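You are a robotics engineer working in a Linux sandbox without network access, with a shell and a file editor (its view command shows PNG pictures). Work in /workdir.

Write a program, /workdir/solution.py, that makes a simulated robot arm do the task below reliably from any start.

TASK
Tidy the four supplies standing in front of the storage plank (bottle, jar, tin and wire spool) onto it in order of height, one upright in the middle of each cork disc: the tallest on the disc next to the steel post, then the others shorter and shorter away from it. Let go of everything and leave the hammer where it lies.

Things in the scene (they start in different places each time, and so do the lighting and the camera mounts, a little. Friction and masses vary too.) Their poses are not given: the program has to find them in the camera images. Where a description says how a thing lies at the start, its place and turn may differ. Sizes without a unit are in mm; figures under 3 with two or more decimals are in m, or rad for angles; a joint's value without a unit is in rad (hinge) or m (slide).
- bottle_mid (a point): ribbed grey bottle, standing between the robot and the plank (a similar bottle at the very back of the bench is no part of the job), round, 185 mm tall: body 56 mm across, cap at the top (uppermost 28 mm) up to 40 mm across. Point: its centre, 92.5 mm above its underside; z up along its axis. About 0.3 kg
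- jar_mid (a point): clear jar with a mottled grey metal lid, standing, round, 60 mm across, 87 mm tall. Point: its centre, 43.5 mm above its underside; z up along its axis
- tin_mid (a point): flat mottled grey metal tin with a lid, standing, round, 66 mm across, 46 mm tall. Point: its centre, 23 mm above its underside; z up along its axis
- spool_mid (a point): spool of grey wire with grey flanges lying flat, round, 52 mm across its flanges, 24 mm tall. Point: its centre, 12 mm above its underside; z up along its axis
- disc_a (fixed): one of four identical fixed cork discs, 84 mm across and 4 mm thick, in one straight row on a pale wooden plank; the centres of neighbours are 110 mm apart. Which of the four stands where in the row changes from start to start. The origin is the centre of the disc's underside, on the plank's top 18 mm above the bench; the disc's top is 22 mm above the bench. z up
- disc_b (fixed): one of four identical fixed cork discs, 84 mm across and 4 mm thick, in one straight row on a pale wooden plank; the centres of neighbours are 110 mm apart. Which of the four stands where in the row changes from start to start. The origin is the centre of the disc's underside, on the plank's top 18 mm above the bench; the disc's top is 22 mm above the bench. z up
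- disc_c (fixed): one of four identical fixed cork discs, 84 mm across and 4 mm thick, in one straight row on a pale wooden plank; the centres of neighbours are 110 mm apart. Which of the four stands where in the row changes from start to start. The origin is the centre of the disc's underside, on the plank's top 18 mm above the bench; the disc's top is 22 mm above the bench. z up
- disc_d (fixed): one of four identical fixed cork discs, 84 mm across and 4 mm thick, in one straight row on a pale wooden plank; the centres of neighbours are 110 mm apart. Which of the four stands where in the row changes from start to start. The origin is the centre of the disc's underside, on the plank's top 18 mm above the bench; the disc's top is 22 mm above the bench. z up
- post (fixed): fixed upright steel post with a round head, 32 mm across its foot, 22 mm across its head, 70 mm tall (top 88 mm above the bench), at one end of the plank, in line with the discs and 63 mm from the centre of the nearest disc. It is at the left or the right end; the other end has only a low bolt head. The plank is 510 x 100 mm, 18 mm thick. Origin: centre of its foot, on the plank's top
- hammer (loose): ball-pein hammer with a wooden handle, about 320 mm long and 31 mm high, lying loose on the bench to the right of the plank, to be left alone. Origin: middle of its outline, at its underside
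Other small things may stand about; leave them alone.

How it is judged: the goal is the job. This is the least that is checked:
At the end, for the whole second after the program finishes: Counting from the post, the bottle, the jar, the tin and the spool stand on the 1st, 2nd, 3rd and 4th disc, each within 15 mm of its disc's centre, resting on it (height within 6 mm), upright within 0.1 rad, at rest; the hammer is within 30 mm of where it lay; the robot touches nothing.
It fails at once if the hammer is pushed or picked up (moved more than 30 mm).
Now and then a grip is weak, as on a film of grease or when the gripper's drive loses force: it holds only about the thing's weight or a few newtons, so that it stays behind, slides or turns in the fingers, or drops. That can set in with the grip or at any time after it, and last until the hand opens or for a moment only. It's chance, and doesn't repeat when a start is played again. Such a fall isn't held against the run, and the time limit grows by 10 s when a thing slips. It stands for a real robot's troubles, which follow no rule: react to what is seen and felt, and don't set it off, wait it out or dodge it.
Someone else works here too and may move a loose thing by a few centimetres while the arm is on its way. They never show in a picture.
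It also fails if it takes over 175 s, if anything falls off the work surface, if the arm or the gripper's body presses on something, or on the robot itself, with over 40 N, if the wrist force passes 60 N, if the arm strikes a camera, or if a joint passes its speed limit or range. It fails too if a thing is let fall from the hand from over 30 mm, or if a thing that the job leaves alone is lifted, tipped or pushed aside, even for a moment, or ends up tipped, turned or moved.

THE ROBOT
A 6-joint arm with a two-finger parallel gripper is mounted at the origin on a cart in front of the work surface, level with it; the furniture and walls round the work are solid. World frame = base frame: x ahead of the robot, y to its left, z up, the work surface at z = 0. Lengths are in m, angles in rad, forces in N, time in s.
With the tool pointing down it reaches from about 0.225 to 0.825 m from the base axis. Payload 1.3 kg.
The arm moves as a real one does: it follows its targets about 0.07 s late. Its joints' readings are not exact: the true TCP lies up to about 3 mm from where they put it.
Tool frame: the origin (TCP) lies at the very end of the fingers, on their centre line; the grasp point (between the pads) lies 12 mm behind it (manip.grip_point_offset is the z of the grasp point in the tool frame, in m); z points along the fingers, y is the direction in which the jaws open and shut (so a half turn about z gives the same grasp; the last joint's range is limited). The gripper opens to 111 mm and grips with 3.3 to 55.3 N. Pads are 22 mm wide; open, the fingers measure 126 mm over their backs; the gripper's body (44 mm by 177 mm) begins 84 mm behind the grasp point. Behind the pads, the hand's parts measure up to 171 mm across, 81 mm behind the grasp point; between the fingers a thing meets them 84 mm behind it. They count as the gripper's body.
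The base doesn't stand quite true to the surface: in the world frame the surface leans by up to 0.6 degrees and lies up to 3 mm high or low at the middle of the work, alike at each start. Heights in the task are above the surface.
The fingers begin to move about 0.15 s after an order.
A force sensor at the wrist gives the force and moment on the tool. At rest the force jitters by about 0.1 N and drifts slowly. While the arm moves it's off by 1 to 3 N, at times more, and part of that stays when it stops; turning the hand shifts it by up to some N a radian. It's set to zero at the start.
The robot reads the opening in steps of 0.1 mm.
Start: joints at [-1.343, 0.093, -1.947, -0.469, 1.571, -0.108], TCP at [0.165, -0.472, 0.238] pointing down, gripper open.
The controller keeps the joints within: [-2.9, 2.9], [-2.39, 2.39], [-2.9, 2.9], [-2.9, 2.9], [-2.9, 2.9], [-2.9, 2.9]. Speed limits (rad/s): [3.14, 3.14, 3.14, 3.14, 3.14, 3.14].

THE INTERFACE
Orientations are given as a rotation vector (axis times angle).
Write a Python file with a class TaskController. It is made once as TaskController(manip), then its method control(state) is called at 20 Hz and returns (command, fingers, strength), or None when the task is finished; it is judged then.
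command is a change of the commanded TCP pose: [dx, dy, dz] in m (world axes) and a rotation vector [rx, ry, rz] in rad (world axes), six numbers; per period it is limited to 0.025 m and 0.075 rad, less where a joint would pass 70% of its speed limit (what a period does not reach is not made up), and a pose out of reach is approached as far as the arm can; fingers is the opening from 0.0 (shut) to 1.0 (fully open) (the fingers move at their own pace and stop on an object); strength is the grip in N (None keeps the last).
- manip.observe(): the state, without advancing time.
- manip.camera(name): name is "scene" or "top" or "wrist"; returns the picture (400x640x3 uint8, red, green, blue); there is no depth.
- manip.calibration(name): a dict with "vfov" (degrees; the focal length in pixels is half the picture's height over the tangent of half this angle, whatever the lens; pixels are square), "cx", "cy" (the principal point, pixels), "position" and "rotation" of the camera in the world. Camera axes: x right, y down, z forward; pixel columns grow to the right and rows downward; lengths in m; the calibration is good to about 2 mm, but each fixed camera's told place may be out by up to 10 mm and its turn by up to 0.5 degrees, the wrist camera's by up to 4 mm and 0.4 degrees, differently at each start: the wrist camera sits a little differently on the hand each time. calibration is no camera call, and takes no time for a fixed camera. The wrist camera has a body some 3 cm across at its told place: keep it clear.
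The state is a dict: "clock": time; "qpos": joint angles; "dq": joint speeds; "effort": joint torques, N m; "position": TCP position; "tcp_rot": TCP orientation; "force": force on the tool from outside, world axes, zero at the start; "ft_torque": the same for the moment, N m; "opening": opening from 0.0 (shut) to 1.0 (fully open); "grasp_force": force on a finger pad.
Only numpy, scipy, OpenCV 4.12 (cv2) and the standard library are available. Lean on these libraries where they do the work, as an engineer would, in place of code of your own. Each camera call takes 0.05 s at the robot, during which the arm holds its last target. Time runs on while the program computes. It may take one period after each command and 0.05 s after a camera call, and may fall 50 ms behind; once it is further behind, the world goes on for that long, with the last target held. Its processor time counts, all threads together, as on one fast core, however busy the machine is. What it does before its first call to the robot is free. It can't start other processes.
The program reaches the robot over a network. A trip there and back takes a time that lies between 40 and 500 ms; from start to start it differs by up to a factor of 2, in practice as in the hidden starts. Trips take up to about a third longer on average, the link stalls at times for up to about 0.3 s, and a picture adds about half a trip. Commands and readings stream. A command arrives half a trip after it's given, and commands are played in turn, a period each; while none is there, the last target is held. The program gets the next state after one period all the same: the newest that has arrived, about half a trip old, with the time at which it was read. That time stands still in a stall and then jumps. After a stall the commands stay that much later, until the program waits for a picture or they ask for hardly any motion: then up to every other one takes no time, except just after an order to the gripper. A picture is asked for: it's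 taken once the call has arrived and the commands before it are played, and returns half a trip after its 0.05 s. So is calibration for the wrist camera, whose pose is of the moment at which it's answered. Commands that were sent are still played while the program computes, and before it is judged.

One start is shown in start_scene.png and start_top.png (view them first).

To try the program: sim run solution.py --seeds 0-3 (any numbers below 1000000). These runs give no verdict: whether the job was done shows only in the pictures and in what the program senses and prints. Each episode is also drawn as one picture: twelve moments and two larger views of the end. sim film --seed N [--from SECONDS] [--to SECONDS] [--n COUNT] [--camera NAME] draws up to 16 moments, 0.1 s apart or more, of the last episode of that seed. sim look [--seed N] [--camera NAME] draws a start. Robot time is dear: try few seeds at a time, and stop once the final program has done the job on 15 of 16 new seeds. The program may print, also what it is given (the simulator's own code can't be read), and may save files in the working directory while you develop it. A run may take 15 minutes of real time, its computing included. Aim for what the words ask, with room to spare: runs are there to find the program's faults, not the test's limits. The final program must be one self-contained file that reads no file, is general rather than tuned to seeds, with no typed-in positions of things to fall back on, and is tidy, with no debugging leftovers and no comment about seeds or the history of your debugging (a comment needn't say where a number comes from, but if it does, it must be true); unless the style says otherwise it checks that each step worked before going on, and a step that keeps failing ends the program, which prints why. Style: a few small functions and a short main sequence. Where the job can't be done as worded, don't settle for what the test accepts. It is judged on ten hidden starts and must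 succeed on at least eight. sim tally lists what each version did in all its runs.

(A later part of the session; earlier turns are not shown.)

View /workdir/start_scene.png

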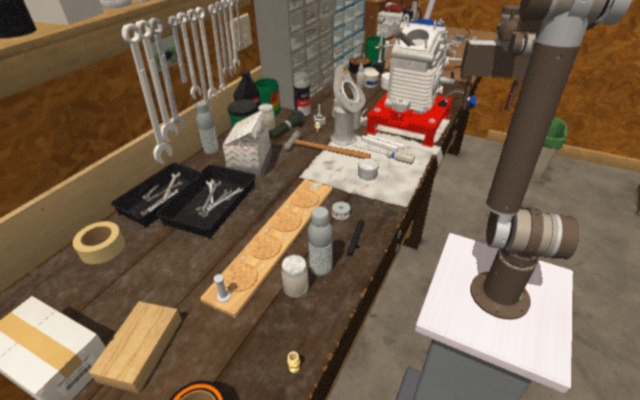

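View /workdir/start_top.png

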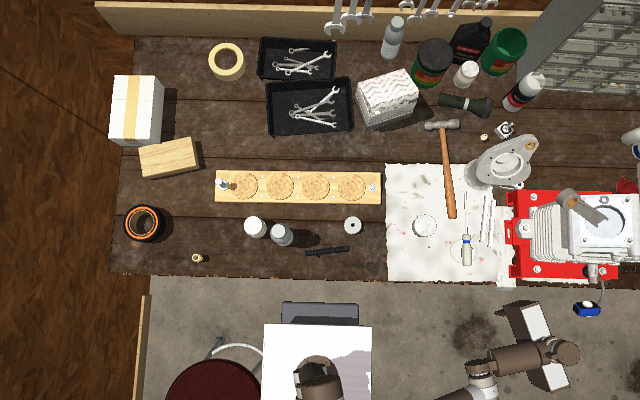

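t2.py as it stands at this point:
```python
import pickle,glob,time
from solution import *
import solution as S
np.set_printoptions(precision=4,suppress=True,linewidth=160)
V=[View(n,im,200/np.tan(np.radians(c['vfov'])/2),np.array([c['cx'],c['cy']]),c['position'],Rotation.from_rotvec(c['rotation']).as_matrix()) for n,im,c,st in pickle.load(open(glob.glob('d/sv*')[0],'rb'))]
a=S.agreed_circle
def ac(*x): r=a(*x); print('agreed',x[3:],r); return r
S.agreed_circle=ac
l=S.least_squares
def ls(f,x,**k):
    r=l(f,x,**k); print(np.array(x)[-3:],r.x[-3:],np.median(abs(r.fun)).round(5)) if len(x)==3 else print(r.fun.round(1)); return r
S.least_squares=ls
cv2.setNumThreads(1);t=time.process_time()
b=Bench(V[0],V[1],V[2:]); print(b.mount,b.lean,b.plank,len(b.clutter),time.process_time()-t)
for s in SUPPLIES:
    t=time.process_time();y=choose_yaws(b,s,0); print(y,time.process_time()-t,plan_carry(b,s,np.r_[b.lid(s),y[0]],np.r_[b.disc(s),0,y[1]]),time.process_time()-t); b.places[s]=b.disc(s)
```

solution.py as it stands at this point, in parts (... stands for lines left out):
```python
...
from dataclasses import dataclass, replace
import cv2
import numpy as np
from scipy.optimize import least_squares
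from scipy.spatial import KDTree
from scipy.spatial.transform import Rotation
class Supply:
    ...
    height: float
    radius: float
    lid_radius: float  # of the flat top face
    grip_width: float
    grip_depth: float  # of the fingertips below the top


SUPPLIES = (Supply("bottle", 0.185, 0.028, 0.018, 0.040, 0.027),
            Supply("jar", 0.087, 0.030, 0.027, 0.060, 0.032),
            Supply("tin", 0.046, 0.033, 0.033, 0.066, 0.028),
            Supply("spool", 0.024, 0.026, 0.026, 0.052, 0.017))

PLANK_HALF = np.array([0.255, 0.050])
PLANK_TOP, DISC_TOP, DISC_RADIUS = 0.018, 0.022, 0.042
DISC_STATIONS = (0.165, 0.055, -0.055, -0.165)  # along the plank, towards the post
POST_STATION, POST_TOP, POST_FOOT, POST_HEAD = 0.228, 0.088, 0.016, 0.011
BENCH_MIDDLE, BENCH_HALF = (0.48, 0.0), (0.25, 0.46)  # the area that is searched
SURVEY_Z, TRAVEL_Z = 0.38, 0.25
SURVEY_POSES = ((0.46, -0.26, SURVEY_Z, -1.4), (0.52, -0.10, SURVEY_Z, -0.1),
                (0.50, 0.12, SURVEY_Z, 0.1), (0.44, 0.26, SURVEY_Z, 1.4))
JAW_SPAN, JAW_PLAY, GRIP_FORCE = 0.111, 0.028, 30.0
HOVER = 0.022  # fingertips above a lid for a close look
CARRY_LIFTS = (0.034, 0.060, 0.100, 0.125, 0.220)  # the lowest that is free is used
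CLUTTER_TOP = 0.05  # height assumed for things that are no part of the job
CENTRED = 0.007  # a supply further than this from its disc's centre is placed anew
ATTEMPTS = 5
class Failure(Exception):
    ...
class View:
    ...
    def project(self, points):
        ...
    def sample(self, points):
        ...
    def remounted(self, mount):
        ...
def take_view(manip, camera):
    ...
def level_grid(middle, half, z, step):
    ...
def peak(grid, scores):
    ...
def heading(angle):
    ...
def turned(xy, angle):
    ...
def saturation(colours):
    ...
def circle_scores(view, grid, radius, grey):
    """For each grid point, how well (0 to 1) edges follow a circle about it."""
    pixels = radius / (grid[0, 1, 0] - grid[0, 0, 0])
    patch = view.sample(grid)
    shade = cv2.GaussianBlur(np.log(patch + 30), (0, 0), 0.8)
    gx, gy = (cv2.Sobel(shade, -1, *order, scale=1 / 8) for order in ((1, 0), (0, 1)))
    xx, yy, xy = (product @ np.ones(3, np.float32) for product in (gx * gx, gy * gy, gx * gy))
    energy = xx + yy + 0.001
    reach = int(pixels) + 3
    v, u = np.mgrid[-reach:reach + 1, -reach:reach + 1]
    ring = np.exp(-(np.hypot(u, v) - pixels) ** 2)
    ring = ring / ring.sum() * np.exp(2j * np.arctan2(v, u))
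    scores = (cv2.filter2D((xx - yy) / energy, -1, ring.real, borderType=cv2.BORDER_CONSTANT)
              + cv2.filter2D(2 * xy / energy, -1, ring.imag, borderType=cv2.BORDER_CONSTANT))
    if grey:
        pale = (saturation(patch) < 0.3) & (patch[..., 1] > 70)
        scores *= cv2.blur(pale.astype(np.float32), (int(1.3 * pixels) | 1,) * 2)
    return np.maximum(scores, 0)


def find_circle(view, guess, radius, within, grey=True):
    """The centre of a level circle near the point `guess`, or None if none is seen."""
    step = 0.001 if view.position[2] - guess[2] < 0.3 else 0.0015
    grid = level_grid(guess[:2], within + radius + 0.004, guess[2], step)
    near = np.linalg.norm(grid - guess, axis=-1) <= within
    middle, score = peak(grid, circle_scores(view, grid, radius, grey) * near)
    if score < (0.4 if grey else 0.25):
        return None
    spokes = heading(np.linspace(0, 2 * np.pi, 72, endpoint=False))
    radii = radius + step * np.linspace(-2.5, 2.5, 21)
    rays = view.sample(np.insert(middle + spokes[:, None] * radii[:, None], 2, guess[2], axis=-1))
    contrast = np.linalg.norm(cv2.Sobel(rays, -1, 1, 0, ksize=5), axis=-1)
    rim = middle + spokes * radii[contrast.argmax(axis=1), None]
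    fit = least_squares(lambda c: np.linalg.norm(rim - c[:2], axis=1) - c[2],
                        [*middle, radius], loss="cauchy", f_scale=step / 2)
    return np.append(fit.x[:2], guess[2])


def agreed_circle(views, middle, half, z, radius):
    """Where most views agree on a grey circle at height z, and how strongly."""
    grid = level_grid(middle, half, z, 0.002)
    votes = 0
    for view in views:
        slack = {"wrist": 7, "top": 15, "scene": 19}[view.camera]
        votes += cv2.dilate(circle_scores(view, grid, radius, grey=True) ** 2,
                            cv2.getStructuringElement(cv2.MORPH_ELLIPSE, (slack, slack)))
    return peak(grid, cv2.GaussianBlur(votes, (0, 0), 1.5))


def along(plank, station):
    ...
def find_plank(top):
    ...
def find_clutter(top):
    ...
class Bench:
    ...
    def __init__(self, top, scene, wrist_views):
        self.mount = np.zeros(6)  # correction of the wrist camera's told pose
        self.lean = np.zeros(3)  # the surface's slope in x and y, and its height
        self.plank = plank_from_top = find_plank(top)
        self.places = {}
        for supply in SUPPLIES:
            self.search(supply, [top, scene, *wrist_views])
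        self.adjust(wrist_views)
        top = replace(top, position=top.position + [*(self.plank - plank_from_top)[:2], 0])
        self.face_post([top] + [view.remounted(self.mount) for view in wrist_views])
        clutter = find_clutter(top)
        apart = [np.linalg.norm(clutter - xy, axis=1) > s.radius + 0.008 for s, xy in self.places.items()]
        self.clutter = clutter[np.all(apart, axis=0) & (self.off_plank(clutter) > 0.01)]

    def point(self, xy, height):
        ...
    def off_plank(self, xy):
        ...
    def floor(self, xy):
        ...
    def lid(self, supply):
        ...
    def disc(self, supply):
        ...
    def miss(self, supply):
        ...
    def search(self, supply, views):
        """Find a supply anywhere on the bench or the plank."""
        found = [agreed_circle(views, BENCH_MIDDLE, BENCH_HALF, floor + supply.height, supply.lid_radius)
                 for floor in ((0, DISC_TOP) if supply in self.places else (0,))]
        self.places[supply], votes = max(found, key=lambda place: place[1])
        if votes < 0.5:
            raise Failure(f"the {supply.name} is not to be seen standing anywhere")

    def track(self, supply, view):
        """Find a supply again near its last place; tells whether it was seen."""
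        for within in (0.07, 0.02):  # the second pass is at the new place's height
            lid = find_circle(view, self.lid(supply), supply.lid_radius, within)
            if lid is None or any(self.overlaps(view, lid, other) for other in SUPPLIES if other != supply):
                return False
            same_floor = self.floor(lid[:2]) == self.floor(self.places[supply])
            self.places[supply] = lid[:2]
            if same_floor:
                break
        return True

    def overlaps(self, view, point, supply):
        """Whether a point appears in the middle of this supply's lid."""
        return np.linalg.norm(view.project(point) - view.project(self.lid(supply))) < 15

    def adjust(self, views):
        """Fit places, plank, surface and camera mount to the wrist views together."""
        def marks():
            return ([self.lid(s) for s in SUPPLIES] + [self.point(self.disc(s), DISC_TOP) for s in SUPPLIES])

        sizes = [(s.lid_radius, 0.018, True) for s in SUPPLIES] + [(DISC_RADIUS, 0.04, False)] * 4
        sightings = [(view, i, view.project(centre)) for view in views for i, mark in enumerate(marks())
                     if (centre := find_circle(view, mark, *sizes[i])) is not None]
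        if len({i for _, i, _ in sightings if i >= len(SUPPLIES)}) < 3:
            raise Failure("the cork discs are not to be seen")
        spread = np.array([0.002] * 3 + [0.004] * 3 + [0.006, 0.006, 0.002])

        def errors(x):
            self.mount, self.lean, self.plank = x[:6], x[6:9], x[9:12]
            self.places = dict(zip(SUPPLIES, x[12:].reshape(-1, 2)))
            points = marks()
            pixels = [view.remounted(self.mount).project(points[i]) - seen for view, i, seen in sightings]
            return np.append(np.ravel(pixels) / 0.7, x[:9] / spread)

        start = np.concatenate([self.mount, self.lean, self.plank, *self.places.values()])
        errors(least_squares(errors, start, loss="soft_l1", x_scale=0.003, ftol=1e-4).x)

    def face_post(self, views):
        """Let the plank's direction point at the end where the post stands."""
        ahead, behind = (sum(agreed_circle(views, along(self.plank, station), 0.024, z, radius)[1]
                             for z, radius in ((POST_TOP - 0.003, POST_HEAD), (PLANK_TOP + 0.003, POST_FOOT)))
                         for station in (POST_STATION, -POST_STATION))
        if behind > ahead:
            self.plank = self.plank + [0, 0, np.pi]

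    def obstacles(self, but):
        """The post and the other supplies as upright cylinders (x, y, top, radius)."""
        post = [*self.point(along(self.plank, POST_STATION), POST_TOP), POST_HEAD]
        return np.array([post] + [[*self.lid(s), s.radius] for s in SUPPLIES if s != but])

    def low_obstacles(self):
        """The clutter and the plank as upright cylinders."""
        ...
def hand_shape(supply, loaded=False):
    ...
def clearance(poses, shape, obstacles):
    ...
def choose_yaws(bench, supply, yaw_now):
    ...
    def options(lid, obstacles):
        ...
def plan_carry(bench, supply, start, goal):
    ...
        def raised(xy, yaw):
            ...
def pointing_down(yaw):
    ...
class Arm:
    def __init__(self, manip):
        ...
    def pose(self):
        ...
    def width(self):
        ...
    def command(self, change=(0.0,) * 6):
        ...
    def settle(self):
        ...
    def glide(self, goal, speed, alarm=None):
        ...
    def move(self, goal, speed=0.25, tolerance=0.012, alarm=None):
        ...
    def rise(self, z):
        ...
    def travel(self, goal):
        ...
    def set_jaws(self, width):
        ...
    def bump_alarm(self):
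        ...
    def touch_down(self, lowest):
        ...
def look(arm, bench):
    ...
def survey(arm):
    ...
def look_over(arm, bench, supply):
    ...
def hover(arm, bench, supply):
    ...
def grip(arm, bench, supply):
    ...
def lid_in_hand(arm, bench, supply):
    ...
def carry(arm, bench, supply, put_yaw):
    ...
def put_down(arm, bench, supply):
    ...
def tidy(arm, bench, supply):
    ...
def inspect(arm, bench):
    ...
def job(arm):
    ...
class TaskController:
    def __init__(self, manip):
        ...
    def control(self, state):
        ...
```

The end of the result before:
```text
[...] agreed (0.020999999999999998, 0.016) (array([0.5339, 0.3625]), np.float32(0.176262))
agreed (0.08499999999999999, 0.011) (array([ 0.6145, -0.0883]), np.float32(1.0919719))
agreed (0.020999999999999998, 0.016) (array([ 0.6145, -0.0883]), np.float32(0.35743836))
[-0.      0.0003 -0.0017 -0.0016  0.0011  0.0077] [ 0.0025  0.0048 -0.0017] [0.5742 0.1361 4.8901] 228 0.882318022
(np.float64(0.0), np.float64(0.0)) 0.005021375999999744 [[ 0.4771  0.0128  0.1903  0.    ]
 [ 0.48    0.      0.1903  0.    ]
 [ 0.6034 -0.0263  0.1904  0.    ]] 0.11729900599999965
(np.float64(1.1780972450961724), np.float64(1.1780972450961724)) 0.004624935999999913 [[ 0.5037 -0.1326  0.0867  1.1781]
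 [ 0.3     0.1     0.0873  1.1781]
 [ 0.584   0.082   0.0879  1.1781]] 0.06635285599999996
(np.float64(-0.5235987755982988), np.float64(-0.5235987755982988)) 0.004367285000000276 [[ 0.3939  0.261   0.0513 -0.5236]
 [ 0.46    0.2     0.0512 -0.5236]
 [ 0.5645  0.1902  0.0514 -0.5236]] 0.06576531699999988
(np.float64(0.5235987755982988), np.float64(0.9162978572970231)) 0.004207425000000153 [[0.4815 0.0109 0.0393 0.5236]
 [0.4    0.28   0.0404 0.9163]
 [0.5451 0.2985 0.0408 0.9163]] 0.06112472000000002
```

```bash
cd /workdir; cat > ed.py <<'E'
import re
def edit(*pairs,f='solution.py'):
    s=open(f).read()
    for a,b in pairs:
        assert s.count(a)==1,(s.count(a),a); s=s.replace(a,b)
    open(f,'w').write(s)
def between(a,b,new,f='solution.py'):
    s=open(f).read(); i=s.index(a); j=s.index(b,i); open(f,'w').write(s[:i]+new+s[j:])
E
python3 - <<'E'
from ed import *
edit(("energy = xx + yy + 0.001","energy = cv2.dilate(xx + yy, np.ones((3, 3))) + 0.0001  # only an edge's crest counts fully"),
("0.028, 0.018, 0.040","0.028, 0.0181, 0.040"),("0.030, 0.027, 0.060","0.030, 0.0263, 0.060"),
('''def find_circle(view, guess, radius, within, grey=True):''','''def unclaimed(view, grid, cylinders):
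    """Grid points that are not inside or behind a cylinder, nor in line with its top's centre."""
    free = np.ones(grid.shape[:2], bool)
    rays = view.position - grid
    slopes = rays[..., :2] / rays[..., 2:]
    for x, y, top, radius in cylinders:
        offset, rise = grid[..., :2] - (x, y), top - grid[0, 0, 2]
        nearest = np.clip(-(offset * slopes).sum(-1) / ((slopes ** 2).sum(-1) + 1e-9), 0, max(rise, 0))
        free &= np.linalg.norm(offset + slopes * nearest[..., None], axis=-1) > radius
        free &= np.linalg.norm(offset + slopes * rise, axis=-1) > 0.012
    return free


def find_circle(view, guess, radius, within, grey=True, others=()):'''),
('''    near = np.linalg.norm(grid - guess, axis=-1) <= within
    middle, score = peak(grid, circle_scores(view, grid, radius, grey) * near)
    if score < (0.4 if grey else 0.25):''','''    distance = np.linalg.norm(grid - guess, axis=-1)
    likely = (distance <= within) * unclaimed(view, grid, others) * (1 - 2 * distance)
    middle, score = peak(grid, circle_scores(view, grid, radius, grey) * likely)
    if score < (0.3 if grey else 0.2):'''),
("def agreed_circle(views, middle, half, z, radius):","def agreed_circle(views, middle, half, z, radius, others=()):"),
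("grey=True) ** 2,","grey=True) ** 2 * unclaimed(view, grid, others),"),
("        if votes < 0.5:","        if votes < 0.25:"),
("floor + supply.height, supply.lid_radius)\n","floor + supply.height,\n                               supply.lid_radius, self.others(supply))\n"),
("(s.lid_radius, 0.018, True)","(s.lid_radius, 0.018, True, self.others(s))"),
('''    def obstacles(self, but):
        """The post and the other supplies as upright cylinders (x, y, top, radius)."""''','''    def others(self, supply):
        """The other supplies as upright cylinders (x, y, top, radius)."""
        return [[*self.lid(s), s.radius] for s in self.places if s != supply]

    def obstacles(self, supply):
        """The post and the other supplies as upright cylinders."""'''),
("[post] + [[*self.lid(s), s.radius] for s in SUPPLIES if s != but]","[post] + self.others(supply)"),
('''supply.lid_radius, within)
            if lid is None or any(self.overlaps(view, lid, other) for other in SUPPLIES if other != supply):''','''supply.lid_radius, within, others=self.others(supply))
            if lid is None:'''))
between("    def overlaps","    def adjust","")
edit(("a=S.agreed_circle","pk=S.peak\ndef pp(g,s):\n    r=pk(g,s)\n    if abs(g[0,1,0]-g[0,0,0])<.0016: print('  peak',r,g[0,0,2])\n    return r\nS.peak=pp\na=S.agreed_circle"),f='t2.py')
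E
python3 t2.py
```

```text
agreed (0.185, 0.0181, []) (array([0.478, 0.01 ]), np.float32(1.62635))
agreed (0.087, 0.0263, [[np.float64(0.478), np.float64(0.01), np.float64(0.185), 0.028]]) (array([ 0.506, -0.132]), np.float32(1.5942743))
agreed (0.046, 0.033, [[np.float64(0.478), np.float64(0.01), np.float64(0.185), 0.028], [np.float64(0.506), np.float64(-0.132), np.float64(0.087), 0.03]]) (array([0.394, 0.26 ]), np.float32(2.0249982))
agreed (0.024, 0.026, [[np.float64(0.478), np.float64(0.01), np.float64(0.185), 0.028], [np.float64(0.506), np.float64(-0.132), np.float64(0.087), 0.03], [np.float64(0.39399999999999996), np.float64(0.26), np.float64(0.046), 0.033]]) (array([ 0.456, -0.232]), np.float32(0.69745886))
  peak (array([0.4765, 0.0115]), np.float64(0.6920654239682336)) 0.185
[0.4765 0.0115 0.0181] [0.4767 0.0112 0.0182] 0.00011
  peak (array([ 0.5045, -0.132 ]), np.float64(0.6405292213559152)) 0.087
[ 0.5045 -0.132   0.0263] [ 0.5042 -0.1313  0.0264] 0.00011
  peak (array([0.3385, 0.2045]), np.float64(0.0)) 0.046
  peak (array([ 0.456, -0.232]), np.float64(0.5008056163787842)) 0.024
[ 0.456 -0.232  0.026] [ 0.4559 -0.2328  0.0257] 0.00013
  peak (array([0.4538, 0.213 ]), np.float64(0.0)) 0.022
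  peak (array([0.5614, 0.1827]), np.float64(0.07662226708455554)) 0.022
  peak (array([0.5821, 0.0803]), np.float64(0.39831465424962226)) 0.022
[0.5821 0.0803 0.042 ] [0.5823 0.0818 0.0424] 0.00024
  peak (array([ 0.6027, -0.0265]), np.float64(0.32447470355033875)) 0.022
[ 0.6027 -0.0265  0.042 ] [ 0.6024 -0.0263  0.0423] 0.00025
  peak (array([0.478, 0.01 ]), np.float64(0.6670072078704834)) 0.185
[0.478  0.01   0.0181] [0.4783 0.0106 0.0183] 8e-05
  peak (array([ 0.506, -0.132]), np.float64(0.6892293095588684)) 0.087
[ 0.506  -0.132   0.0263] [ 0.5061 -0.1313  0.0264] 0.00014
  peak (array([0.394, 0.26 ]), np.float64(0.733977198600769)) 0.046
[0.394 0.26  0.033] [0.3938 0.2601 0.0332] 0.00011
  peak (array([ 0.4575, -0.232 ]), np.float64(0.5166311775445938)) 0.024
[ 0.4575 -0.232   0.026 ] [ 0.4577 -0.2322  0.0256] 0.00015
  peak (array([0.5438, 0.2985]), np.float64(0.4001174337267876)) 0.022
[0.5438 0.2985 0.042 ] [0.5437 0.2999 0.0425] 0.00018
  peak (array([0.5644, 0.1902]), np.float64(0.39188727164268494)) 0.022
[0.5644 0.1902 0.042 ] [0.5641 0.1914 0.0424] 0.00015
  peak (array([0.5836, 0.0818]), np.float64(0.313172239780426)) 0.022
[0.5836 0.0818 0.042 ] [0.5842 0.083  0.0423] 0.00017
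  peak (array([ 0.6042, -0.025 ]), np.float64(0.35538734691065954)) 0.022
[ 0.6042 -0.025   0.042 ] [ 0.6044 -0.0252  0.0424] 0.00017
  peak (array([0.481 , 0.0115]), np.float64(0.31889898369217534)) 0.185
[0.481  0.0115 0.0181] [0.4805 0.013  0.0159] 0.0005
  peak (array([ 0.458, -0.18 ]), np.float64(0.0)) 0.087
  peak (array([0.3955, 0.26  ]), np.float64(0.6795806683897972)) 0.046
[0.3955 0.26   0.033 ] [0.395  0.2608 0.0333] 0.00012
  peak (array([ 0.408, -0.28 ]), np.float64(0.0)) 0.024
  peak (array([0.5453, 0.3   ]), np.float64(0.3803416456349604)) 0.022
[0.5453 0.3    0.042 ] [0.545  0.3008 0.0425] 0.00019
  peak (array([0.5659, 0.1932]), np.float64(0.36776935400105837)) 0.022
[0.5659 0.1932 0.042 ] [0.5653 0.1925 0.0424] 0.00015
  peak (array([0.5851, 0.0848]), np.float64(0.3777151333101758)) 0.022
[0.5851 0.0848 0.042 ] [0.5857 0.0847 0.0423] 0.00019
  peak (array([ 0.6057, -0.022 ]), np.float64(0.4154053962727372)) 0.022
[ 0.6057 -0.022   0.042 ] [ 0.6058 -0.0235  0.0422] 0.00023
[ 0.5 -0.1  0.6 -0.2  0.2 -0.1 -1.5 -0.2 -1.7 -0.2 -1.8 -0.4 -0.6  0.1 -0.3  0.4 -0.2  0.1  0.8 -0.1  0.2  0.3 -0.4  0.2 -1.1  0.5  0.5  0.5  0.3 -0.3  1.5
 -0.5  1.  -0.2  0.8  0.2 -0.1  0.1 -0.   0.1 -0.3  0.2 -0.   1.9 -0.4 -0.  -0.3]
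agreed (0.08499999999999999, 0.011) (array([0.5391, 0.3451]), np.float32(0.24673598))
agreed (0.020999999999999998, 0.016) (array([0.5371, 0.3591]), np.float32(0.08077302))
agreed (0.08499999999999999, 0.011) (array([ 0.6155, -0.0898]), np.float32(0.4853012))
agreed (0.020999999999999998, 0.016) (array([ 0.6155, -0.0878]), np.float32(0.15514758))
[-0.      0.0001 -0.0006  0.0009 -0.      0.0076] [-0.0025 -0.     -0.0006] [0.5753 0.1367 4.8897] 232 1.1262331399999999
(np.float64(0.0), np.float64(0.0)) 0.004847294999999807 [[ 0.4784  0.0116  0.1914  0.    ]
 [ 0.5    -0.02    0.1913  0.    ]
 [ 0.6044 -0.0258  0.1911  0.    ]] 0.10015544499999995
(np.float64(1.1780972450961724), np.float64(1.1780972450961724)) 0.004317665000000304 [[ 0.5051 -0.1318  0.0883  1.1781]
 [ 0.38    0.1     0.0886  1.1781]
 [ 0.585   0.0825  0.0881  1.1781]] 0.06375650300000002
(np.float64(-0.5235987755982988), np.float64(-0.5235987755982988)) 0.004271795000000189 [[ 0.3956  0.261   0.0516 -0.5236]
 [ 0.46    0.2     0.0514 -0.5236]
 [ 0.5656  0.1908  0.0511 -0.5236]] 0.06761164700000011
(np.float64(-0.5235987755982988), np.float64(-0.5235987755982988)) 0.00433872500000021 [[ 0.4559 -0.233   0.0404 -0.5236]
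 [ 0.42    0.2     0.0405 -0.5236]
 [ 0.5462  0.2991  0.0402 -0.5236]] 0.06457006500000029
```

```bash
cd /workdir; python3 - <<'E'
from ed import *
between("        ahead, behind =","            self.plank = self.plank + [0","""        def steel(station):
            \"\"\"The share of a post's foot and shaft at which no view shows wood.\"\"\"
            foot = self.point(along(self.plank, station), PLANK_TOP + 0.002)
            rim = np.insert(0.85 * POST_FOOT * heading(np.linspace(0, 2 * np.pi, 20)), 2, 0, axis=1)
            shaft = np.linspace([0, 0, 0.02], [0, 0, 0.06], 20)
            colours = np.vstack([view.sample(foot + np.vstack([rim, shaft])[None]) for view in views])
            return ((saturation(colours) < 0.3) | (colours[..., 0] < 90)).all(axis=0).mean()

        ahead, behind = steel(POST_STATION), steel(-POST_STATION)
        if abs(ahead - behind) < 0.15:
            raise Failure("it is unclear at which end the post stands")
        if behind > ahead:
""")
edit(("self.face_post([top] + [view","self.face_post([view"),
("    return np.append(fit.x[:2], guess[2])","    return np.append(fit.x[:2], guess[2]) if abs(fit.x[2] / radius - 1) < 0.09 else None"))
E
cat > run.sh <<'E'
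sed 's/^        if abs(ahead - behind)/        print("post",ahead,behind)\n&/; s/^        if votes </        ev("votes",supply.name,votes)\n&/; s/^    if score < (0.3 if/    if grey and score>.15: ev("    score %.2f r %.3f"%(score,radius))\n&/' solution.py | cat - devtail.py > dev.py; sim run dev.py --seeds $1
E
time sh run.sh 0-1; cat d/r*.txt | grep -v score
```

```text
seed 0: stopped at 122.52 s: the force at the wrist passed 60 N (122.52 s, 1.9 s of it while the program computed)
  peaks (forces smoothed over 0.04 s; joint_speed as a share of its limit): {'wrist_N': 60.9, 'joint_speed': 0.33}
  printed:
    11.4 post 0.05 0.85
    63.0 the tin slipped
    110.0 the spool slipped
    log 74663
seed 1: ran (176.27 s, 2.34 s of it while the program computed)
  peaks (forces smoothed over 0.04 s; joint_speed as a share of its limit): {'wrist_N': 7.97, 'joint_speed': 0.38}
  printed:
    10.7 post 0.0 0.725
    25.3 the bottle slipped
    44.5 the jar slipped
    81.2 the spool slipped
    101.5 the spool slipped
    121.6 the spool slipped
    141.8 the spool slipped
    162.3 the spool slipped
    log 22414
    174.3 stopped: the spool is not on its disc after 5 tries
    log 22414
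seed 0 drawn, picture: /workdir/pics/film_9_0.png
seed 1 drawn, picture: /workdir/pics/film_9_1.png
2 run
10.7 votes bottle 1.2344382
10.7 votes jar 1.9120091
10.7 votes tin 1.120256
10.7 votes spool 2.238114
10.7 PRINT post 0.0 0.725
10.7 bench [ 0.0007 -0.0042 -0.0007 -0.0015  0.0015  0.014 ] [-0.0073 -0.0036 -0.0002] [0.5921 0.0188 4.929 ] [array([ 0.5162, -0.278 ]), array([0.4347, 0.1625]), array([ 0.4103, -0.1844]), array([ 0.4751, -0.0165])] 1.4527328499999999
15.1   track v6 bottle [ 0.5149 -0.2781] moved [-1.3 -0.1] miss 176.4
15.1   track v6 tin [ 0.41   -0.1854] moved [-0.4 -1. ] miss 309.1
15.1 look_over bottle None [ 0.515  -0.2774  0.3147  1.4406] w 0.1110
16.8   track v7 bottle [ 0.5141 -0.2763] moved [-0.8  1.8] miss 175.6
16.8 hover bottle 1.4398966328953218 [ 0.5165 -0.2787  0.209   1.4412] w 0.0680
19.7 grip bottle True [ 0.5134 -0.2761  0.1576  1.4399] w 0.0362
19.7 lid_in_hand v8 [-0.0018  0.0003] cpu 0.01
19.7 plan_carry v8 [[ 0.5134 -0.2761  0.1926  1.4399] [ 0.52   -0.16    0.1921  1.4399] [ 0.6281 -0.1406  0.1912  1.4399]] cpu 0.09
21.0 lid_in_hand v9 [-0.002   0.0003] cpu 0.01
23.2 lid_in_hand v10 [-0.0026  0.0008] cpu 0.01
25.3 lid_in_hand v11 [0.0002 0.0001] cpu 0.01
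25.3 carry bottle False [ 0.6271 -0.1426  0.1912  1.4411] w 0.0362
25.3 PRINT the bottle slipped
31.1 put_down bottle None [ 0.6269 -0.1413  0.2256  1.4393] w 0.0680
31.1   track v12 bottle [ 0.6293 -0.1465] moved [ 2.3 -3.9] miss 4.5
34.1   track v13 jar [0.4343 0.1619] moved [-0.4 -0.6] miss 259.9
34.1   track v13 spool [ 0.4752 -0.0177] moved [ 0.1 -1.2] miss 213.8
34.1 look_over jar None [0.4353 0.1622 0.251  1.4391] w 0.1110
35.8   track v14 jar [0.4337 0.1614] moved [-0.6 -0.5] miss 259.9
35.8 hover jar 1.4398966328953218 [0.4341 0.1623 0.108  1.4401] w 0.0880
38.4 grip jar True [0.4336 0.1611 0.0538 1.441 ] w 0.0578
38.4 lid_in_hand v15 [-0.001   0.0009] cpu 0.01
38.4 plan_carry v15 [[ 0.4336  0.1611  0.0886  1.441 ] [ 0.56    0.04    0.0881  1.4399] [ 0.605  -0.034   0.088   1.4399]] cpu 0.08
39.7 lid_in_hand v16 [-0.0019 -0.0009] cpu 0.01
42.6 lid_in_hand v17 [-0.0019  0.0012] cpu 0.01
44.5 lid_in_hand v18 [0.0018 0.0008] cpu 0.01
44.5 carry jar False [ 0.6048 -0.0377  0.088   1.4392] w 0.0578
44.5 PRINT the jar slipped
51.3 put_down jar None [ 0.6037 -0.0364  0.1277  1.4374] w 0.0880
51.3   track v19 jar [ 0.6071 -0.0373] moved [2.3 0.4] miss 4.0
54.5   track v20 tin [ 0.4102 -0.182 ] moved [0.2 3.3] miss 306.2
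54.5 look_over tin None [ 0.4093 -0.1893  0.2515  1.8247] w 0.1110
56.5   track v21 tin [ 0.4079 -0.184 ] moved [-2.3 -2. ] miss 309.1
56.5 hover tin 1.9634954084936207 [ 0.4116 -0.1785  0.0678  1.9712] w 0.0940
59.0 grip tin True [ 0.4078 -0.1836  0.0184  1.9711] w 0.0654
59.0 lid_in_hand v22 [-0.0007  0.001 ] cpu 0.01
59.0 plan_carry v22 [[ 0.4078 -0.1836  0.053   1.9711] [ 0.36    0.08    0.0524  1.9635] [ 0.581   0.0735  0.0508  1.9635]] cpu 0.08
60.5 lid_in_hand v23 [-0.0021 -0.0001] cpu 0.01
63.9 lid_in_hand v24 [-0.001   0.0012] cpu 0.01
66.7 lid_in_hand v25 [-0.0008  0.001 ] cpu 0.01
68.9 carry tin True [0.5817 0.0731 0.0432 1.9628] w 0.0654
72.3 put_down tin None [0.5808 0.0738 0.0867 1.964 ] w 0.0940
72.3   track v26 tin [0.5853 0.0719] moved [ 3.6 -1.2] miss 5.0
75.5   track v27 jar [ 0.6096 -0.0376] moved [ 2.5 -0.2] miss 6.2
75.5   track v27 tin [0.5863 0.0723] moved [1.  0.4] miss 5.9
75.5   track v27 spool [ 0.4747 -0.0171] moved [-0.5  0.6] miss 213.4
75.5 look_over spool None [ 0.4767 -0.0176  0.2514  2.4862] w 0.1110
77.6   track v28 spool [ 0.4737 -0.017 ] moved [-1.   0.1] miss 213.7
77.6 hover spool 2.4870941840919194 [ 0.4744 -0.0174  0.0453  2.4884] w 0.0800
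79.9 grip spool True [ 0.4733 -0.0162  0.0059  2.4889] w 0.0512
79.9 lid_in_hand v29 [-0.0018  0.0005] cpu 0.01
79.9 plan_carry v29 [[ 0.4733 -0.0162  0.0409  2.4889] [ 0.46    0.12    0.0405  2.4871] [ 0.5555  0.1815  0.0396  2.4871]] cpu 0.09
81.2 lid_in_hand v30 [-0.0047 -0.0007] cpu 0.01
81.2 carry spool False [ 0.4708 -0.0167  0.0387  2.4882] w 0.0512
81.2 PRINT the spool slipped
93.3 put_down spool None [ 0.4707 -0.0163  0.0439  2.4882] w 0.0800
93.3   track v31 spool [ 0.4761 -0.0185] moved [ 5.3 -1.8] miss 214.2
95.7   track v32 jar [ 0.6098 -0.0375] moved [0.3 0.1] miss 6.4
95.7   track v32 tin [0.5867 0.0724] moved [0.4 0.2] miss 6.4
95.7   track v32 spool [ 0.4757 -0.0178] moved [-0.4  0.7] miss 213.7
95.7 look_over spool None [ 0.4769 -0.018   0.2513  2.4887] w 0.1092
97.9   track v33 spool [ 0.4741 -0.018 ] moved [-1.5 -0.2] miss 214.4
97.9 hover spool 2.4870941840919194 [ 0.4774 -0.0187  0.0455  2.4859] w 0.0800
100.2 grip spool True [ 0.4727 -0.0181  0.0063  2.4848] w 0.0512
100.2 lid_in_hand v34 [-0.0021  0.0006] cpu 0.01
100.2 plan_carry v34 [[ 0.4727 -0.0181  0.0409  2.4848] [ 0.46    0.12    0.0405  2.4871] [ 0.5553  0.1817  0.0396  2.4871]] cpu 0.08
101.5 lid_in_hand v35 [-0.005  -0.0007] cpu 0.01
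101.5 carry spool False [ 0.4702 -0.0175  0.0386  2.4844] w 0.0512
101.5 PRINT the spool slipped
113.4 put_down spool None [ 0.4701 -0.0177  0.0441  2.4866] w 0.0800
113.4   track v36 spool [ 0.4761 -0.0199] moved [ 5.9 -2.4] miss 215.5
115.8   track v37 jar [ 0.6097 -0.037 ] moved [-0.2  0.5] miss 6.0
115.8   track v37 tin [0.5864 0.0729] moved [-0.3  0.5] miss 6.1
115.8   track v37 spool [ 0.4756 -0.0188] moved [-0.5  1.1] miss 214.7
115.8 look_over spool None [ 0.4769 -0.0188  0.2515  2.4889] w 0.1049
118.0   track v38 spool [ 0.4741 -0.0194] moved [-1.5 -0.6] miss 215.8
118.0 hover spool 2.4870941840919194 [ 0.4773 -0.0196  0.0452  2.4874] w 0.0800
120.2 grip spool True [ 0.4727 -0.0193  0.0063  2.4864] w 0.0512
120.2 lid_in_hand v39 [-0.0022  0.0006] cpu 0.01
120.2 plan_carry v39 [[ 0.4727 -0.0193  0.041   2.4864] [ 0.46    0.12    0.0405  2.4871] [ 0.5552  0.1817  0.0396  2.4871]] cpu 0.08
121.6 lid_in_hand v40 [-0.0051 -0.0008] cpu 0.01
121.6 carry spool False [ 0.4702 -0.0193  0.0386  2.4856] w 0.0512
121.6 PRINT the spool slipped
133.6 put_down spool None [ 0.4711 -0.0191  0.0445  2.4865] w 0.0800
133.6   track v41 spool [ 0.4755 -0.0213] moved [ 5.3 -2. ] miss 217.0
136.1   track v42 jar [ 0.6099 -0.0375] moved [ 0.2 -0.5] miss 6.4
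136.1   track v42 tin [0.5868 0.0725] moved [ 0.3 -0.4] miss 6.4
136.1   track v42 spool [ 0.4758 -0.0208] moved [0.3 0.4] miss 216.5
136.1 look_over spool None [ 0.4763 -0.0209  0.2513  2.4883] w 0.1092
138.2   track v43 spool [ 0.474  -0.0209] moved [-1.8 -0.1] miss 217.2
138.2 hover spool 2.4870941840919194 [ 0.4775 -0.0216  0.0455  2.4866] w 0.0800
140.4 grip spool True [ 0.4725 -0.0209  0.0063  2.4858] w 0.0512
140.4 lid_in_hand v44 [-0.0024  0.0006] cpu 0.01
140.4 plan_carry v44 [[ 0.4725 -0.0209  0.041   2.4858] [ 0.46    0.12    0.0405  2.4871] [ 0.5552  0.1818  0.0396  2.4871]] cpu 0.08
141.8 lid_in_hand v45 [-0.0052 -0.0006] cpu 0.01
141.8 carry spool False [ 0.4701 -0.0206  0.0387  2.4853] w 0.0512
141.8 PRINT the spool slipped
153.9 put_down spool None [ 0.4701 -0.0205  0.044   2.4856] w 0.0800
153.9   track v46 spool [ 0.476 -0.023] moved [ 5.8 -2.5] miss 218.4
156.3   track v47 jar [ 0.6096 -0.0373] moved [-0.3  0.2] miss 6.1
156.3   track v47 tin [0.5866 0.0726] moved [-0.2  0.1] miss 6.2
156.3   track v47 spool [ 0.4756 -0.0223] moved [-0.4  0.7] miss 217.9
156.3 look_over spool None [ 0.4767 -0.0227  0.2516  2.4881] w 0.1037
158.6   track v48 spool [ 0.4743 -0.0226] moved [-1.3 -0.4] miss 218.7
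158.6 hover spool 2.4870941840919194 [ 0.4763 -0.0228  0.0446  2.4861] w 0.0800
161.0 grip spool True [ 0.474  -0.0225  0.0069  2.486 ] w 0.0512
161.0 lid_in_hand v49 [-0.0008  0.0006] cpu 0.01
161.0 plan_carry v49 [[ 0.474  -0.0225  0.041   2.486 ] [ 0.46    0.12    0.0405  2.4871] [ 0.5565  0.1809  0.0396  2.4871]] cpu 0.08
162.3 lid_in_hand v50 [-0.0036 -0.0007] cpu 0.01
162.3 carry spool False [ 0.4715 -0.0224  0.0386  2.4849] w 0.0512
162.3 PRINT the spool slipped
174.3 put_down spool None [ 0.4716 -0.022   0.0436  2.4864] w 0.0800
174.3   track v51 spool [ 0.477  -0.0239] moved [ 5.5 -1.5] miss 218.9
174.3 PRINT stopped: the spool is not on its disc after 5 tries
11.4 votes bottle 1.6684148
11.4 votes jar 1.8443506
11.4 votes tin 0.6544936
11.4 votes spool 1.868013
11.4 PRINT post 0.05 0.85
11.4 bench [-0.0013 -0.0029 -0.0001  0.0019  0.001   0.0143] [-0.0176 -0.0016  0.0004] [ 0.6261 -0.0259  4.8043] [array([ 0.4584, -0.1266]), array([0.4167, 0.1357]), array([ 0.4204, -0.2184]), array([0.3688, 0.3298])] 1.4074614309999998
15.5   track v6 bottle [ 0.4603 -0.1276] moved [ 1.9 -1.1] miss 191.5
15.5   track v6 tin [ 0.4217 -0.2191] moved [ 1.3 -0.7] miss 318.2
15.5 look_over bottle None [ 0.4569 -0.126   0.3141  1.4378] w 0.1110
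17.4   track v7 bottle [ 0.459  -0.1275] moved [-1.4  0.1] miss 192.8
17.4 hover bottle 1.4398966328953218 [ 0.4622 -0.1278  0.2097  1.4435] w 0.0680
20.2 grip bottle True [ 0.4578 -0.1272  0.1578  1.443 ] w 0.0361
20.2 lid_in_hand v8 [-0.0011 -0.0016] cpu 0.01
20.2 plan_carry v8 [[ 0.4578 -0.1272  0.193   1.443 ] [ 0.54   -0.16    0.1916  1.4399] [ 0.6398 -0.1889  0.1898  1.4399]] cpu 0.09
21.9 lid_in_hand v9 [-0.0021 -0.0026] cpu 0.01
23.7 lid_in_hand v10 [-0.001  -0.0012] cpu 0.01
25.7 lid_in_hand v11 [ 0.0007 -0.0019] cpu 0.01
28.0 carry bottle True [ 0.6399 -0.1877  0.1813  1.4417] w 0.0361
31.3 put_down bottle None [ 0.6384 -0.1908  0.2241  1.437 ] w 0.0680
31.3   track v12 bottle [ 0.6415 -0.1919] moved [ 1.5 -4.2] miss 1.8
34.7   track v13 jar [0.418 0.134] moved [ 1.2 -1.7] miss 302.5
34.7 look_over jar None [0.4167 0.137  0.2512 1.4434] w 0.1110
36.6   track v14 jar [0.4173 0.1338] moved [-0.7 -0.1] miss 302.9
36.6 hover jar 1.4398966328953218 [0.4183 0.1327 0.1086 1.4359] w 0.0880
39.4 grip jar True [0.417  0.134  0.0561 1.4371] w 0.0586
39.4 lid_in_hand v15 [-0.0009 -0.0012] cpu 0.01
39.4 plan_carry v15 [[ 0.417   0.134   0.0903  1.4371] [ 0.52   -0.08    0.0888  1.4399] [ 0.6301 -0.0796  0.0868  1.4399]] cpu 0.06
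41.0 lid_in_hand v16 [-0.0011 -0.0025] cpu 0.01
44.6 lid_in_hand v17 [-0.0017 -0.0011] cpu 0.01
46.6 lid_in_hand v18 [ 0.0005 -0.0011] cpu 0.01
49.3 carry jar True [ 0.6316 -0.0819  0.08    1.4369] w 0.0586
53.0 put_down jar None [ 0.6305 -0.0795  0.1275  1.4406] w 0.0880
53.0   track v19 jar [ 0.6352 -0.0813] moved [3.7 0.6] miss 4.1
56.6   track v20 tin [ 0.4202 -0.219 ] moved [-1.5  0.1] miss 319.0
56.6 look_over tin None [ 0.4223 -0.2192  0.2506  1.4388] w 0.1110
58.7   track v21 tin [ 0.42   -0.2181] moved [-0.3  0.9] miss 318.5
58.7 hover tin 1.4398966328953218 [ 0.4207 -0.2185  0.0699  1.4427] w 0.0940
61.5 grip tin True [ 0.4194 -0.2183  0.0188  1.4416] w 0.0656
61.5 lid_in_hand v22 [-0.0003 -0.0009] cpu 0.01
61.5 plan_carry v22 [[ 0.4194 -0.2183  0.0538  1.4416] [ 0.52    0.      0.0517  1.4399] [ 0.6203  0.0293  0.0498  1.4399]] cpu 0.08
63.0 lid_in_hand v23 [-0.0027 -0.0032] cpu 0.01
63.0 carry tin False [ 0.4172 -0.2169  0.0512  1.4417] w 0.0656
63.0 PRINT the tin slipped
76.7 put_down tin None [ 0.4171 -0.2166  0.067   1.4418] w 0.0940
76.7   track v24 tin [ 0.4217 -0.2194] moved [ 4.5 -2.6] miss 318.4
79.5   track v25 tin [ 0.4215 -0.2187] moved [-0.2  0.8] miss 318.0
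79.5 look_over tin None [ 0.4223 -0.2196  0.2502  1.44  ] w 0.1110
81.7   track v26 tin [ 0.4207 -0.2179] moved [-0.8  0.8] miss 317.8
81.7 hover tin 1.4398966328953218 [ 0.4229 -0.2204  0.0706  1.4385] w 0.0940
85.3 grip tin True [ 0.4213 -0.2195  0.0201  1.4368] w 0.0654
85.3 lid_in_hand v27 [ 0.0012 -0.0007] cpu 0.01
85.3 plan_carry v27 [[ 0.4213 -0.2195  0.0537  1.4368] [ 0.52    0.      0.0517  1.4399] [ 0.6202  0.0278  0.0498  1.4399]] cpu 0.08
86.8 lid_in_hand v28 [ 0.0004 -0.0009] cpu 0.01
90.3 lid_in_hand v29 [ 0.0014 -0.0006] cpu 0.01
92.4 lid_in_hand v30 [ 0.0011 -0.0007] cpu 0.01
94.1 carry tin True [0.6199 0.0278 0.0417 1.4396] w 0.0654
96.4 put_down tin None [0.6178 0.0278 0.0884 1.4397] w 0.0940
96.4   track v31 tin [0.6217 0.0271] moved [ 1.8 -0.6] miss 1.9
100.4   track v32 spool [0.3689 0.3293] moved [ 0.1 -0.5] miss 308.3
100.4 look_over spool None [0.3684 0.3308 0.2516 1.4422] w 0.1110
102.7   track v33 spool [0.3685 0.3274] moved [-0.4 -1.9] miss 307.4
102.7 hover spool 1.4398966328953218 [0.37   0.3284 0.046  1.4373] w 0.0800
105.2 grip spool True [0.3682 0.3274 0.0087 1.4374] w 0.0512
105.2 lid_in_hand v34 [-0.0005 -0.0012] cpu 0.01
105.2 plan_carry v34 [[0.3682 0.3274 0.0428 1.4374] [0.52   0.16   0.0404 1.4399] [0.6098 0.1391 0.0388 1.4399]] cpu 0.09
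106.7 lid_in_hand v35 [-0.0003 -0.0027] cpu 0.01
110.0 lid_in_hand v36 [ 0.0015 -0.0002] cpu 0.01
110.0 carry spool False [0.5219 0.1597 0.0421 1.436 ] w 0.0512
110.0 PRINT the spool slipped

real	4m3.042s
user	0m0.029s
sys	0m0.018s
```

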